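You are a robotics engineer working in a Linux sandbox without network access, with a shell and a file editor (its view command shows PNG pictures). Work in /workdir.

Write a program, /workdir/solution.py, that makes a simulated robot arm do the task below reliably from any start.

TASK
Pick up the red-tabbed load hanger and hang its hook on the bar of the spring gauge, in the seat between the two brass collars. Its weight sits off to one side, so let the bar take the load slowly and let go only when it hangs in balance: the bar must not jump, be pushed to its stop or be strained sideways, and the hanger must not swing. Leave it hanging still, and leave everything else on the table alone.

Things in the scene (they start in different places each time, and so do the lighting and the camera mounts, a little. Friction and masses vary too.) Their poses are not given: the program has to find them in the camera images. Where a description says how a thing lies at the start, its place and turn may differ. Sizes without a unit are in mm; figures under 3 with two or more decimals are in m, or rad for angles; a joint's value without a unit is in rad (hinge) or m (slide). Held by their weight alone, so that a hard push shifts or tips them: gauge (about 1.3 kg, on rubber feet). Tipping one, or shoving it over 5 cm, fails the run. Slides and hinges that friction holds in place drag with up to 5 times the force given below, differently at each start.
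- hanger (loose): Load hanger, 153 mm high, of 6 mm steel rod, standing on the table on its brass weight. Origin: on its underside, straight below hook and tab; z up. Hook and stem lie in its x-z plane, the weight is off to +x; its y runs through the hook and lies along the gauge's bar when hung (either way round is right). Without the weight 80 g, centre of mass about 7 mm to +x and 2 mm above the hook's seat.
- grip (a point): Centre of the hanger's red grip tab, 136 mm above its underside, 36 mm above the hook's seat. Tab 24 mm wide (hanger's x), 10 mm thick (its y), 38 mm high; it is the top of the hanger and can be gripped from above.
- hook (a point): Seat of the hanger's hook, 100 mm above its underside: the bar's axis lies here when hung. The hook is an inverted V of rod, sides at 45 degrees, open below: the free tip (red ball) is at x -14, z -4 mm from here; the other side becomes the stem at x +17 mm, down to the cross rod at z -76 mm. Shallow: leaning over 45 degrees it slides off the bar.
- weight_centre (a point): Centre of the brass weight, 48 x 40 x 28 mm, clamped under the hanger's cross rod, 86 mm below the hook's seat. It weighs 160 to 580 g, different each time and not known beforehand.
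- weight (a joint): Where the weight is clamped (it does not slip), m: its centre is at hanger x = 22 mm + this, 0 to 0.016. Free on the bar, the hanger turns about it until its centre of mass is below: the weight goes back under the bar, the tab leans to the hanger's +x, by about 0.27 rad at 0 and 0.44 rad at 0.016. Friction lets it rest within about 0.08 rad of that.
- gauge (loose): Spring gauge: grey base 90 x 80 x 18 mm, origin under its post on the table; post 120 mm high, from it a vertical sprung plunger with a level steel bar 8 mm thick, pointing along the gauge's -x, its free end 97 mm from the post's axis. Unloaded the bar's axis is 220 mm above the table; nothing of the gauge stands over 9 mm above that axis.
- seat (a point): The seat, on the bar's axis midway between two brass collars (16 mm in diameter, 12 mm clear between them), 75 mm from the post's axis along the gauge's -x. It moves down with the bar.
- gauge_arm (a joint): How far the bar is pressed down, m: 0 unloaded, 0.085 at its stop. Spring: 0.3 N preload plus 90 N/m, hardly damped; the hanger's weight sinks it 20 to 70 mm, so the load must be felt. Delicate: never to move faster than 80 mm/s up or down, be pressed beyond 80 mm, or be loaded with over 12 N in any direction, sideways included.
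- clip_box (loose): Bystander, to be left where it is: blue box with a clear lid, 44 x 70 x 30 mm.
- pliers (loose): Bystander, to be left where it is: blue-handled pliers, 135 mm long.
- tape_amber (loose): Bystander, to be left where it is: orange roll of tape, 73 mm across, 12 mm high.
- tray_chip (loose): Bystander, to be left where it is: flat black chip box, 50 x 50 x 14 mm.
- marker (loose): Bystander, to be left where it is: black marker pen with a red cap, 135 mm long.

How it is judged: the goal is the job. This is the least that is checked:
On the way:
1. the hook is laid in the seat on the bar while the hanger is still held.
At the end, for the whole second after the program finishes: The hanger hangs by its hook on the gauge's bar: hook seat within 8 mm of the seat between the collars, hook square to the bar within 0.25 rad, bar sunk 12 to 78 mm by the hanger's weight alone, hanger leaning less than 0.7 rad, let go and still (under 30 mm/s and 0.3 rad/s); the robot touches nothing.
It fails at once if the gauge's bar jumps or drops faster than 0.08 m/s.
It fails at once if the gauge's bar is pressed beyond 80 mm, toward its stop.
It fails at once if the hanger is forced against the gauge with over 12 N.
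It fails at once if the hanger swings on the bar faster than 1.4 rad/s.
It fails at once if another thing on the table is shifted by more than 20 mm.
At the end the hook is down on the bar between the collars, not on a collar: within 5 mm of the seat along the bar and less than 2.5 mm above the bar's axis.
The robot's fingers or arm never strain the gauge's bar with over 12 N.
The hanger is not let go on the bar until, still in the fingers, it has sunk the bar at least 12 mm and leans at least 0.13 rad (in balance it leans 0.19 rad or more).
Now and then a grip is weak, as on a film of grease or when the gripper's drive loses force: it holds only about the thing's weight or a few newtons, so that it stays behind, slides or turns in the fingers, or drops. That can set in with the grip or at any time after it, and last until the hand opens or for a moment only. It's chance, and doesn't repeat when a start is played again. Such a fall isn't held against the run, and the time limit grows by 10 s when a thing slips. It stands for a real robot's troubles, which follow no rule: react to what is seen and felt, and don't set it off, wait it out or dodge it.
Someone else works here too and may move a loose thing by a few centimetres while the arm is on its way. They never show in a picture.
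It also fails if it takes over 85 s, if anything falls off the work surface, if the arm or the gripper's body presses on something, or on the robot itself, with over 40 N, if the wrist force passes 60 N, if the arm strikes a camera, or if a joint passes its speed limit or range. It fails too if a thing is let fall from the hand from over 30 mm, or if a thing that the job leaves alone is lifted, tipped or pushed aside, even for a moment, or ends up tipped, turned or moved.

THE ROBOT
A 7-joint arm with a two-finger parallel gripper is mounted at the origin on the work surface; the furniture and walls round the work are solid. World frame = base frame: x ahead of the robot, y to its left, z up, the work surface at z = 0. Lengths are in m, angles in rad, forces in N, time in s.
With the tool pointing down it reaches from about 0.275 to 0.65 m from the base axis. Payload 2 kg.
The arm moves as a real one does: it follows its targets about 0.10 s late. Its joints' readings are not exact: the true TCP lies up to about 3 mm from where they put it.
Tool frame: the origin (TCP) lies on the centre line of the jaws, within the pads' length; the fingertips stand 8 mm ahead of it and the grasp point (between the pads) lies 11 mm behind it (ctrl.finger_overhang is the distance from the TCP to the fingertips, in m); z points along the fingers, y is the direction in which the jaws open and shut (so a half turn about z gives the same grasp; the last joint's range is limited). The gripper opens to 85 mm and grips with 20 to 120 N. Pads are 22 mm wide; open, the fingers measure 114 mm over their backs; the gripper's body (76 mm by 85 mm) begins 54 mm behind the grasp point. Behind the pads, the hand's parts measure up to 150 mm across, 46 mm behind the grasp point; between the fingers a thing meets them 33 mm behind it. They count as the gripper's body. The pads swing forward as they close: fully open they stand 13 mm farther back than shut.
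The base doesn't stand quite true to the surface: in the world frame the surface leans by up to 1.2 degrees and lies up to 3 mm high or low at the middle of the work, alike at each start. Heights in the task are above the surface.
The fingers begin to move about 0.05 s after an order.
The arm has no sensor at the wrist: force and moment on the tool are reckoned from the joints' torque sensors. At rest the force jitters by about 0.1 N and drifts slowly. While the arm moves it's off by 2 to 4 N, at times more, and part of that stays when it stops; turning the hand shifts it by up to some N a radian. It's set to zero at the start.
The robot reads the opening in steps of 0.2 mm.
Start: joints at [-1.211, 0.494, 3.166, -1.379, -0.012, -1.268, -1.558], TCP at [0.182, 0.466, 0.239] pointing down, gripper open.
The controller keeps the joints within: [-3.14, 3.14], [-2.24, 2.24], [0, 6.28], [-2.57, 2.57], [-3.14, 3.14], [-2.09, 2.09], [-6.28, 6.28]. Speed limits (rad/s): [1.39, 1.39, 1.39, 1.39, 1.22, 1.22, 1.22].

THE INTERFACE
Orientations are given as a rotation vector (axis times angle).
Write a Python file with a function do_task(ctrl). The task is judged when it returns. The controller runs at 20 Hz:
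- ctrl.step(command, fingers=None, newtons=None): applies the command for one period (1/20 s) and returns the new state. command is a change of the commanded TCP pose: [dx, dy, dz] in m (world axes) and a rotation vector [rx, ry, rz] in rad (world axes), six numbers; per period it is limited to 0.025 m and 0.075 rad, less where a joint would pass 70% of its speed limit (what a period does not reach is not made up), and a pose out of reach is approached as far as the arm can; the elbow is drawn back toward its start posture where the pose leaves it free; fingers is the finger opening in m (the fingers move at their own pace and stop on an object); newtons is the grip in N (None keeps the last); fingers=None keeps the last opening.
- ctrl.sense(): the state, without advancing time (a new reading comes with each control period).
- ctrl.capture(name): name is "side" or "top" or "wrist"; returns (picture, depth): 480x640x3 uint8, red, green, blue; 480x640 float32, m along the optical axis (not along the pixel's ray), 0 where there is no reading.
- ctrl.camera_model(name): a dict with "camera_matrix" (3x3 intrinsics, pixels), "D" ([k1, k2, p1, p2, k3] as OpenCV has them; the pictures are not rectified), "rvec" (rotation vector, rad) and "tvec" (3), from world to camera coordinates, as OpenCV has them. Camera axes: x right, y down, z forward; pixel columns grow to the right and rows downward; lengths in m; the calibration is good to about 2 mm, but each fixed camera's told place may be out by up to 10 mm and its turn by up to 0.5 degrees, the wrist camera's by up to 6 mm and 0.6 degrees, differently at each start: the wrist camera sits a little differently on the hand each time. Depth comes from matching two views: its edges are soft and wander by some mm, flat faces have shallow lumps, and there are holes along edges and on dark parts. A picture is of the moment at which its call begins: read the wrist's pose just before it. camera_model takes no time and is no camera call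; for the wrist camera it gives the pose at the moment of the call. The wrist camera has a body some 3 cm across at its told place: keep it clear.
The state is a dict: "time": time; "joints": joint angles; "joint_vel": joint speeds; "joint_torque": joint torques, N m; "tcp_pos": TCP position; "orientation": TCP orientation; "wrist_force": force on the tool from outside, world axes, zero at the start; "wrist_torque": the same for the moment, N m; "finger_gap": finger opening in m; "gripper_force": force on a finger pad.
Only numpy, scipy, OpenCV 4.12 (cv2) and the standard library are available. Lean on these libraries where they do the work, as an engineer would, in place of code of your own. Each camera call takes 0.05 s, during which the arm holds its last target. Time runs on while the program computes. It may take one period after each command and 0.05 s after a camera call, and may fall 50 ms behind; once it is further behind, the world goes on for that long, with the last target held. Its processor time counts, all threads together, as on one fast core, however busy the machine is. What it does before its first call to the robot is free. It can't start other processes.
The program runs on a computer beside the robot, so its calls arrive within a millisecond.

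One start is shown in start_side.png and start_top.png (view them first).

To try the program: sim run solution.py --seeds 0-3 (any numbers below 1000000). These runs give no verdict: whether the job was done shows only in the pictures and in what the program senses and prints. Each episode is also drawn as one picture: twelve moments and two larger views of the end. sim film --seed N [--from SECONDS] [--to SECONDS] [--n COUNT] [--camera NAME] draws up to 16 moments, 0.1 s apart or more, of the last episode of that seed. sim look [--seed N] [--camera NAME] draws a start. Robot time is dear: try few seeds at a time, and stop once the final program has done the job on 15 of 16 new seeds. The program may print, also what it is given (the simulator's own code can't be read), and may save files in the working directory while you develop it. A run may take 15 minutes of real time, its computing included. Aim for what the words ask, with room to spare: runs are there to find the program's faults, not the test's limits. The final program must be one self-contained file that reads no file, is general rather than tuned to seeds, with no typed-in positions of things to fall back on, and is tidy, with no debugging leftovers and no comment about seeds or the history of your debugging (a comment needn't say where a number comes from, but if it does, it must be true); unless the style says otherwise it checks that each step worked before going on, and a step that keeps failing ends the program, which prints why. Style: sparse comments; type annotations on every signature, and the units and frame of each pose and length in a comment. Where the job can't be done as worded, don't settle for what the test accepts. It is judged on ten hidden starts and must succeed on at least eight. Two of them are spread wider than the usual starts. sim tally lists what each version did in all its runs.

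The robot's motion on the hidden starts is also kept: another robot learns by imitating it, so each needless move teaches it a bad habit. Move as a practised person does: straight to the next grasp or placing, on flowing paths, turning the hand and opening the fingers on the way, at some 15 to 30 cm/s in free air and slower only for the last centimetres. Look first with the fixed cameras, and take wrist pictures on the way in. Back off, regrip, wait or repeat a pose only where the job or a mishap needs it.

View /workdir/start_side.png

View /workdir/start_top.png

```bash
cd /workdir; ls -la; sim --help; sim run --help; sim look --help; sim film --help; nproc; python3 -V
```

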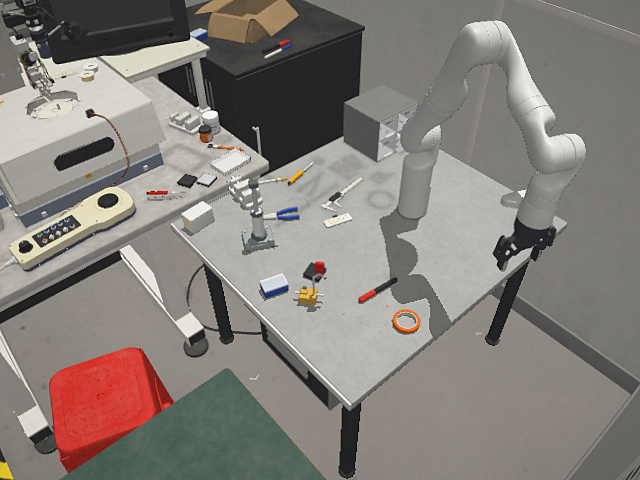

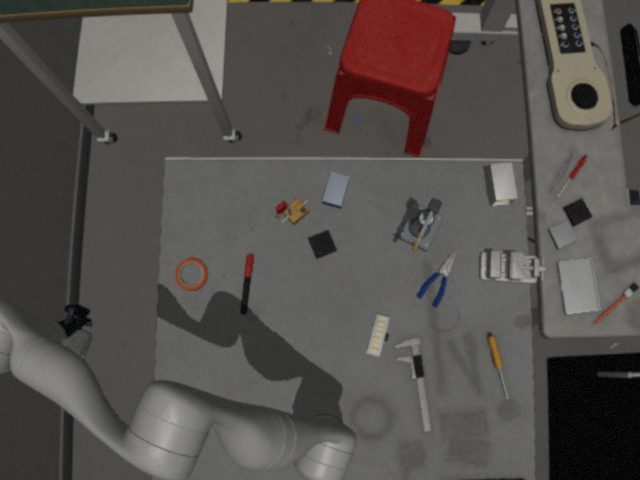

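```text
total 928
drwxr-xr-x  3 agent agent   4096 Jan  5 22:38 .
drwxr-xr-x 23 root  root    4096 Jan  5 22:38 ..
drwxr-xr-x  2 agent agent   4096 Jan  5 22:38 pics
-rw-r--r--  1 agent agent 475307 Jan  1  1970 start_side.png
-rw-r--r--  1 agent agent 455297 Jan  1  1970 start_top.png
usage: sim [-h] {run,look,film,tally} ...

positional arguments:
  {run,look,film,tally}

options:
  -h, --help            show this help message and exit
usage: sim run [-h] [--seeds SEEDS] [--film] program

positional arguments:
  program

options:
  -h, --help     show this help message and exit
  --seeds SEEDS
  --film
usage: sim look [-h] [--seed SEED] [--camera CAMERA]

options:
  -h, --help       show this help message and exit
  --seed SEED
  --camera CAMERA
usage: sim film [-h] [--seed SEED] [--from START] [--to STOP] [--n N]
                [--camera CAMERA]

options:
  -h, --help       show this help message and exit
  --seed SEED
  --from START
  --to STOP
  --n N
  --camera CAMERA
4
Python 3.13.15
```

```bash
cd /workdir; mkdir -p d; cat > probe.py <<'E'
import numpy as np, pickle, time, os
def do_task(ctrl):
    s=ctrl.sense(); out={'s':s}
    for n in ['side','top','wrist']:
        m=ctrl.camera_model(n); im,d=ctrl.capture(n); out[n]=(m,im,d)
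    k=len(os.listdir('/workdir/d'))
    print(s, ctrl.finger_overhang,[out[n][0] for n in ['side','top','wrist']])
    fn='/workdir/d/p_%d.pkl'%(int(abs(out['top'][0]['tvec'][0])*1e7))
    print(fn)
    pickle.dump(out,open(fn,'wb'))
E
time sim run probe.py --seeds 0-0; ls d pics; python3 -c "import cv2,scipy,matplotlib"
```

```text
seed 0: ran (1.45 s)
  peaks (forces smoothed over 0.04 s; joint_speed as a share of its limit): {'wrist_N': 0.02, 'joint_speed': 0.0}
  printed:
    {'time': 0.0, 'joints': array([-1.21130137,  0.4945011 ,  3.16590301, -1.37899801, -0.01210091,
           -1.26830272, -1.55809704]), 'joint_vel': array([-1.81464790e-03,  3.07247220e-04, -9.50244875e-04,  2.36101883e-04,
            6.22148300e-04,  2.37784960e-03,  9.94367082e-05]), 'joint_torque': array([-6.21666309e-02, -1.79155021e+01, -8.34481091e-02,  8.63611052e+00,
           -1.24545196e-02,  9.53046955e-02,  5.59655522e-02]), 'tcp_pos': array([0.1816356 , 0.46581519, 0.23929541]), 'orientation': array([ 2.59373898e+00,  1.77256111e+00, -9.76567941e-05]), 'wrist_force': array([0., 0., 0.]), 'wrist_torque': array([-0.00317701, -0.00205501, -0.00477873]), 'gripper_force': 0.0, 'finger_gap': 0.085306} 0.008 [{'camera_matrix': array([[537.39843551,   0.        , 320.18538151],
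           [  0.        , 537.39843551, 240.77511346],
           [  0.        ,   0.        ,   1.        ]]), 'D': array([-0.08645295,  0.        ,  0.        ,  0.        ,  0.        ]), 'rvec': array([ 0.92417877,  2.48915952, -1.09635647]), 'tvec': array([ 0.29952997, -0.07555929,  1.74105114])}, {'camera_matrix': array([[645.96467923,   0.        , 312.35765683],
           [  0.        , 645.96467923, 240.89533068],
           [  0.        ,   0.        ,   1.        ]]), 'D': array([-0.17513439,  0.        ,  0.        ,  0.        ,  0.        ]), 'rvec': array([ 2.13533413, -2.13215053,  0.21550799]), 'tvec': array([0.03783366, 0.4458592 , 1.38423206])}, {'camera_matrix': array([[522.37343949,   0.        , 318.94010582],
           [  0.        , 522.37343949, 238.51824057],
           [  0.        ,   0.        ,   1.        ]]), 'D': array([-0.15314128,  0.        ,  0.        ,  0.        ,  0.        ]), 'rvec': array([-0.56821414, -3.03002713, -0.33264874]), 'tvec': array([ 0.00301288, -0.51617342,  0.28107654])}]
    /workdir/d/p_378336.pkl
1 run
d:
p_378336.pkl

pics:

real	0m7.789s
user	0m0.022s
sys	0m0.015s
Traceback (most recent call last):
  File "<string>", line 1, in <module>
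    import cv2,scipy,matplotlib
ModuleNotFoundError: No module named 'matplotlib'
```

```bash
cd /workdir; sim run probe.py --seeds 1-7 | grep -E "seed|pkl"; cat > v.py <<'E'
import pickle,glob,numpy as np,cv2,os
from scipy.spatial.transform import Rotation as R
np.set_printoptions(precision=4,suppress=True)
fs=sorted(glob.glob('d/p_*'),key=os.path.getmtime)
T=[];S=[]
for f in fs:
    o=pickle.load(open(f,'rb'))
    for n in ['side','top','wrist']:
        m=o[n][0]; Rc=R.from_rotvec(m['rvec']).as_matrix(); c=-Rc.T@m['tvec']
        if n=='wrist':
            Rt=R.from_rotvec(o['s']['orientation']).as_matrix(); print(f,n,Rt.T@(c-o['s']['tcp_pos']),(Rt.T@Rc.T).ravel())
        else: print(n,c,m['camera_matrix'][0,0])
    T.append(cv2.resize(o['top'][1][140:400,150:550],None,fx=1.2,fy=1.2)); S.append(cv2.resize(o['side'][1][130:390,150:550],None,fx=1.2,fy=1.2))
print(Rt)
cv2.imwrite('a.png',np.vstack([np.hstack(T[:4]),np.hstack(S[:4]),np.hstack(T[4:]),np.hstack(S[4:])])[...,::-1])
o=pickle.load(open(fs[0],'rb'))
def dv(d,a,b): return cv2.applyColorMap(np.uint8(np.clip((d-a)/(b-a),0,1)*255),cv2.COLORMAP_TURBO)*(d>0)[...,None].astype(np.uint8)
cv2.imwrite('b.png',np.vstack([np.hstack([o[n][1][...,::-1] for n in ['side','top','wrist']]),np.hstack([dv(o['side'][2],1,2),dv(o['top'][2],1,1.5),dv(o['wrist'][2],0,1)])]))
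E
python3 v.py
```

View /workdir/a.png

View /workdir/b.png

```text
seed 1: ran (1.45 s)
    /workdir/d/p_334902.pkl
seed 2: ran (1.45 s)
    /workdir/d/p_405573.pkl
seed 3: ran (1.45 s)
    /workdir/d/p_280441.pkl
seed 4: ran (1.45 s)
    /workdir/d/p_318420.pkl
seed 5: ran (1.45 s)
    /workdir/d/p_313365.pkl
seed 6: ran (1.45 s)
    /workdir/d/p_49190.pkl
seed 7: ran (1.45 s)
    /workdir/d/p_52590.pkl
side [1.0823 0.8262 1.1281] 537.3984355080565
top [0.1864 0.0643 1.4413] 645.9646792323308
d/p_378336.pkl wrist [-0.0571  0.0023 -0.1471] [-0.001   0.9761  0.2171 -1.     -0.0011  0.0004  0.0006 -0.2171  0.9761]
side [1.082  0.8278 1.1449] 537.3984355080565
top [0.186  0.0459 1.4614] 645.9646792323308
d/p_280441.pkl wrist [-0.0571  0.0023 -0.1471] [-0.001   0.9761  0.2171 -1.     -0.0011  0.0004  0.0006 -0.2171  0.9761]
side [1.1063 0.8285 1.1474] 537.3984355080565
top [0.1712 0.0462 1.4674] 645.9646792323308
d/p_405573.pkl wrist [-0.0571  0.0023 -0.1471] [-0.001   0.9761  0.2171 -1.     -0.0011  0.0004  0.0006 -0.2171  0.9761]
side [1.1002 0.8312 1.1516] 537.3984355080565
top [0.1812 0.055  1.4338] 645.9646792323308
d/p_334902.pkl wrist [-0.0571  0.0023 -0.1471] [-0.001   0.9761  0.2171 -1.     -0.0011  0.0004  0.0006 -0.2171  0.9761]
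side [1.089  0.8311 1.1523] 537.3984355080565
top [0.1842 0.0526 1.4287] 645.9646792323308
d/p_318420.pkl wrist [-0.0571  0.0023 -0.1471] [-0.001   0.9761  0.2171 -1.     -0.0011  0.0004  0.0006 -0.2171  0.9761]
side [1.1089 0.8204 1.1398] 537.3984355080565
top [0.1601 0.0526 1.4601] 645.9646792323308
d/p_313365.pkl wrist [-0.0571  0.0023 -0.1471] [-0.001   0.9761  0.2171 -1.     -0.0011  0.0004  0.0006 -0.2171  0.9761]
side [1.0837 0.8254 1.1555] 537.3984355080565
top [0.1661 0.0349 1.4641] 645.9646792323308
d/p_49190.pkl wrist [-0.0571  0.0023 -0.1471] [-0.001   0.9761  0.2171 -1.     -0.0011  0.0004  0.0006 -0.2171  0.9761]
side [1.0831 0.8094 1.1251] 537.3984355080565
top [0.1815 0.0618 1.4315] 645.9646792323308
d/p_52590.pkl wrist [-0.0571  0.0023 -0.1471] [-0.001   0.9761  0.2171 -1.     -0.0011  0.0004  0.0006 -0.2171  0.9761]
[[ 0.3633  0.9317 -0.    ]
 [ 0.9317 -0.3633 -0.0001]
 [-0.0001 -0.     -1.    ]]
```

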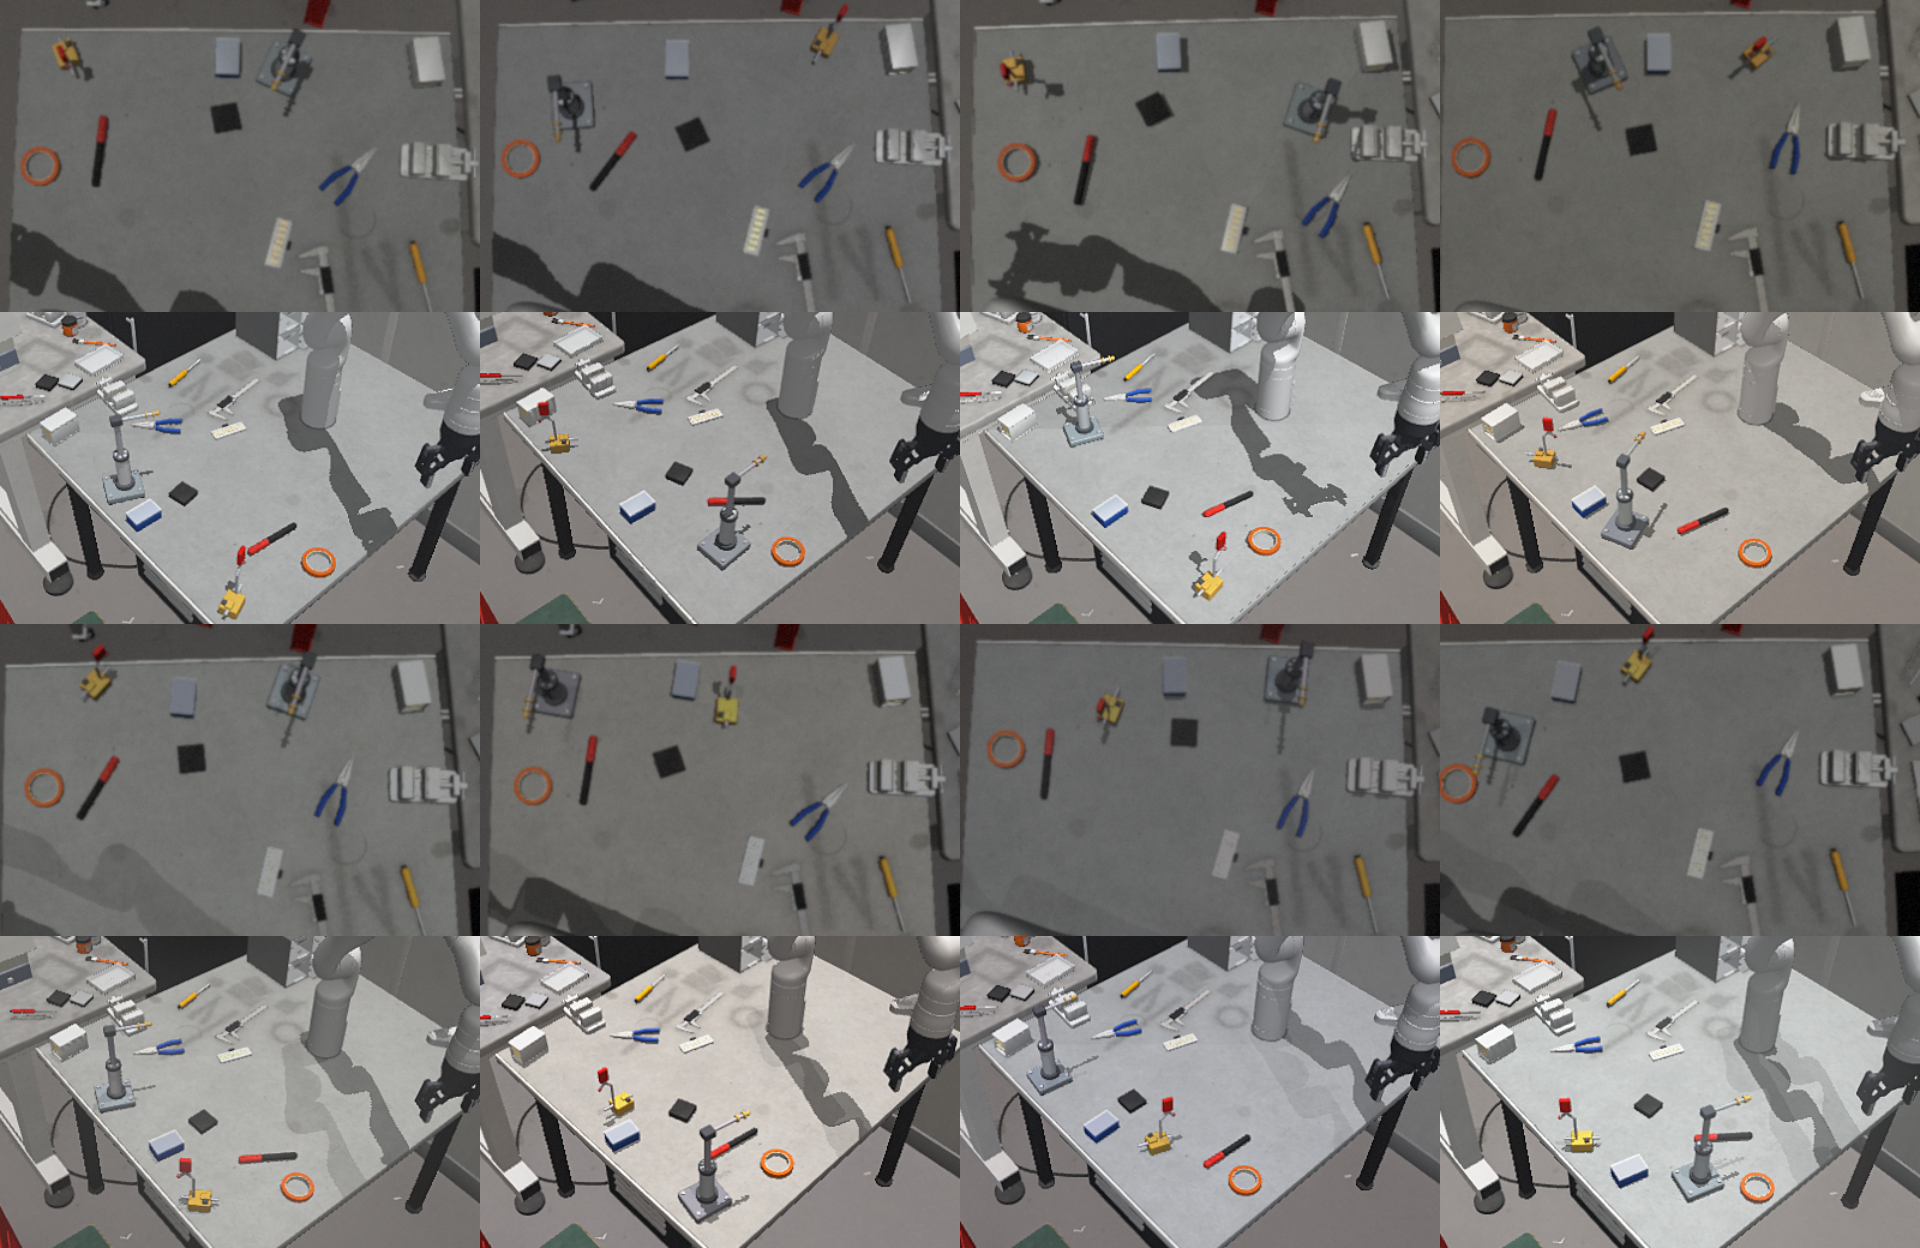

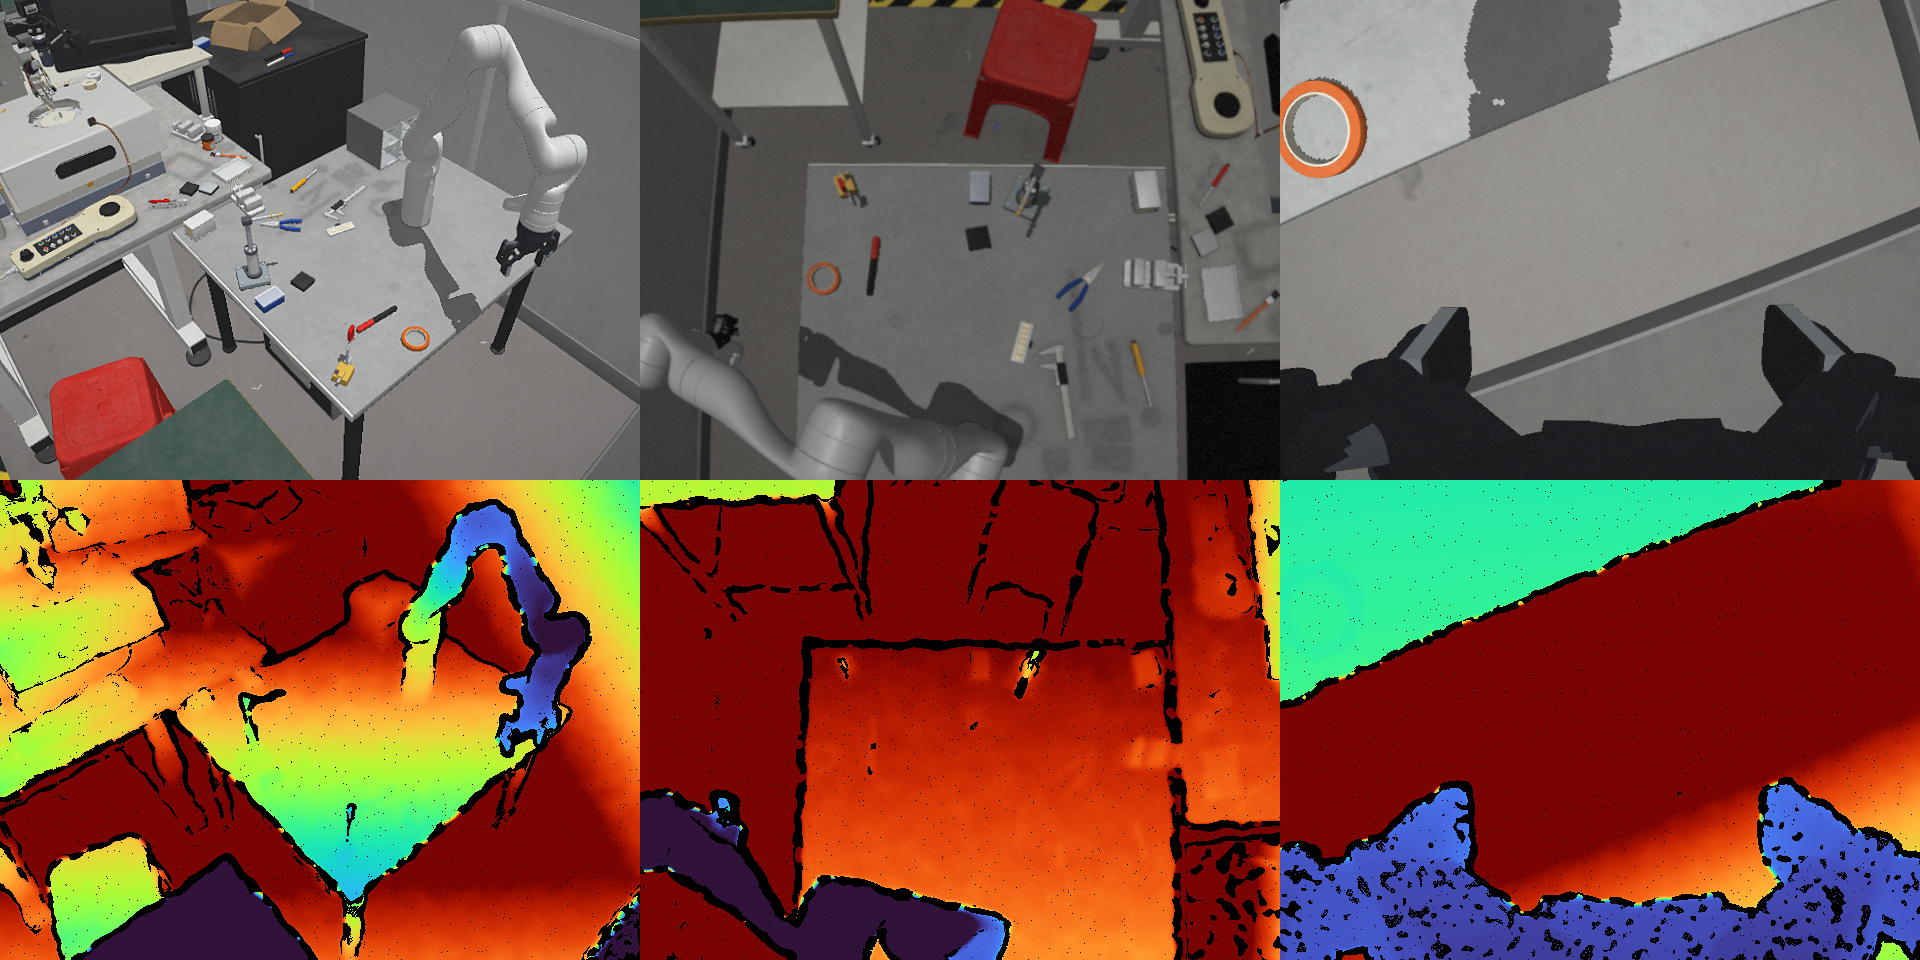

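```bash
cd /workdir; cat > lib0.py <<'E'
import pickle,glob,numpy as np,cv2,os
from scipy.spatial.transform import Rotation as R
np.set_printoptions(precision=4,suppress=True,linewidth=170)
class V:
    def __init__(s,m,im,d):
        s.K=m['camera_matrix'];s.D=m['D'];s.R=R.from_rotvec(m['rvec']).as_matrix();s.c=-s.R.T@m['tvec'];s.im=im;s.d=d;s.m=m
    def proj(s,p): return cv2.projectPoints(np.array(p,float).reshape(-1,3),s.m['rvec'],s.m['tvec'],s.K,s.D)[0].reshape(-1,2)
    def rays(s,uv):
        n=cv2.undistortPoints(np.array(uv,float).reshape(-1,1,2),s.K,s.D).reshape(-1,2); return np.c_[n,np.ones(len(n))]@s.R
    def at(s,uv,z):
        r=s.rays(uv); return s.c+r*((z-s.c[2])/r[:,2:])
    def cloud(s):
        v,u=np.nonzero(s.d>0); return s.c+s.rays(np.c_[u,v])*s.d[v,u][:,None]
E
cat > v.py <<'E'
from lib0 import *
fs=sorted(glob.glob('d/p_*'),key=os.path.getmtime)
rows=[]
for f in fs:
    o=pickle.load(open(f,'rb')); vs=[V(*o[n]) for n in ['top','side']]
    G=[]
    for v in vs:
        P=v.cloud(); P=P[(P[:,0]>.25)&(P[:,0]<.7)&(abs(P[:,1])<.36)]
        t=P[abs(P[:,2])<.02]; A=np.c_[t[:,0]-.45,t[:,1],np.ones(len(t))]; pl=np.linalg.lstsq(A,t[:,2])[0]
        h=P[(P[:,2]>.17)&(P[:,2]<.25)]; G.append(h); print(len(h),np.median(h,0),pl,end=' ')
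    g=np.median(np.vstack(G),0)
    v=vs[1]; hsv=cv2.cvtColor(v.im,cv2.COLOR_RGB2HSV); m=((hsv[...,0]>17)&(hsv[...,0]<35)&(hsv[...,1]>130)).astype(np.uint8)
    n,l,st,c=cv2.connectedComponentsWithStats(m); p=v.at(c,.02); ok=(p[:,0]>.35)&(p[:,0]<.65)&(abs(p[:,1])<.4); ok[0]=0; h=p[np.argmax(st[:,4]*ok)];print(h)
    r=[]
    for q in [[*g[:2],.12],[*h[:2],.07]]:
        for v in vs:
            u=v.proj(q)[0]; r.append(cv2.resize(cv2.getRectSubPix(v.im,(80,80),tuple(u)),None,fx=3,fy=3,interpolation=cv2.INTER_CUBIC))
    rows.append(np.vstack(r))
cv2.imwrite('a.png',np.hstack(rows)[...,::-1])
E
python3 v.py
```

View /workdir/a.png

```text
71 [ 0.5433 -0.1181  0.2037] [-0.0088 -0.0152  0.0005] 50 [ 0.5388 -0.1311  0.2017] [-0.0023 -0.0148 -0.0051] [0.5742 0.2987 0.02  ]
98 [0.4531 0.2194 0.2087] [-0.0113 -0.0212  0.0011] 24 [0.4587 0.2338 0.2175] [-0.0086 -0.0247  0.0037] [ 0.5782 -0.2638  0.02  ]
149 [ 0.4431 -0.2608  0.2047] [-0.0061 -0.0128  0.0016] 21 [ 0.4426 -0.2694  0.206 ] [-0.0048 -0.0107 -0.0089] [0.5561 0.3124 0.02  ]
74 [0.515  0.0889 0.2043] [-0.004  -0.0091 -0.0071] 59 [0.5181 0.0754 0.2127] [-0.0156 -0.0173  0.0068] [ 0.5428 -0.2232  0.02  ]
66 [ 0.5406 -0.1656  0.1928] [-0.0005 -0.0123 -0.0085] 29 [ 0.5515 -0.1798  0.2014] [-0.0058 -0.0136 -0.0004] [0.5859 0.2    0.02  ]
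71 [0.547  0.2573 0.2019] [-0.0047 -0.0135 -0.0044] 94 [0.5435 0.2496 0.2069] [-0.0098 -0.0091 -0.0038] [ 0.5117 -0.0707  0.02  ]
101 [ 0.5557 -0.2348  0.2024] [-0.0031 -0.0188 -0.0004] 32 [ 0.5508 -0.2236  0.2172] [-0.0107 -0.0164  0.0028] [0.5001 0.1241 0.02  ]
108 [0.4335 0.2356 0.2082] [-0.0004 -0.0111  0.0013] 76 [0.433  0.2355 0.2115] [-0.0137 -0.0154  0.003 ] [0.579  0.0019 0.02  ]
```

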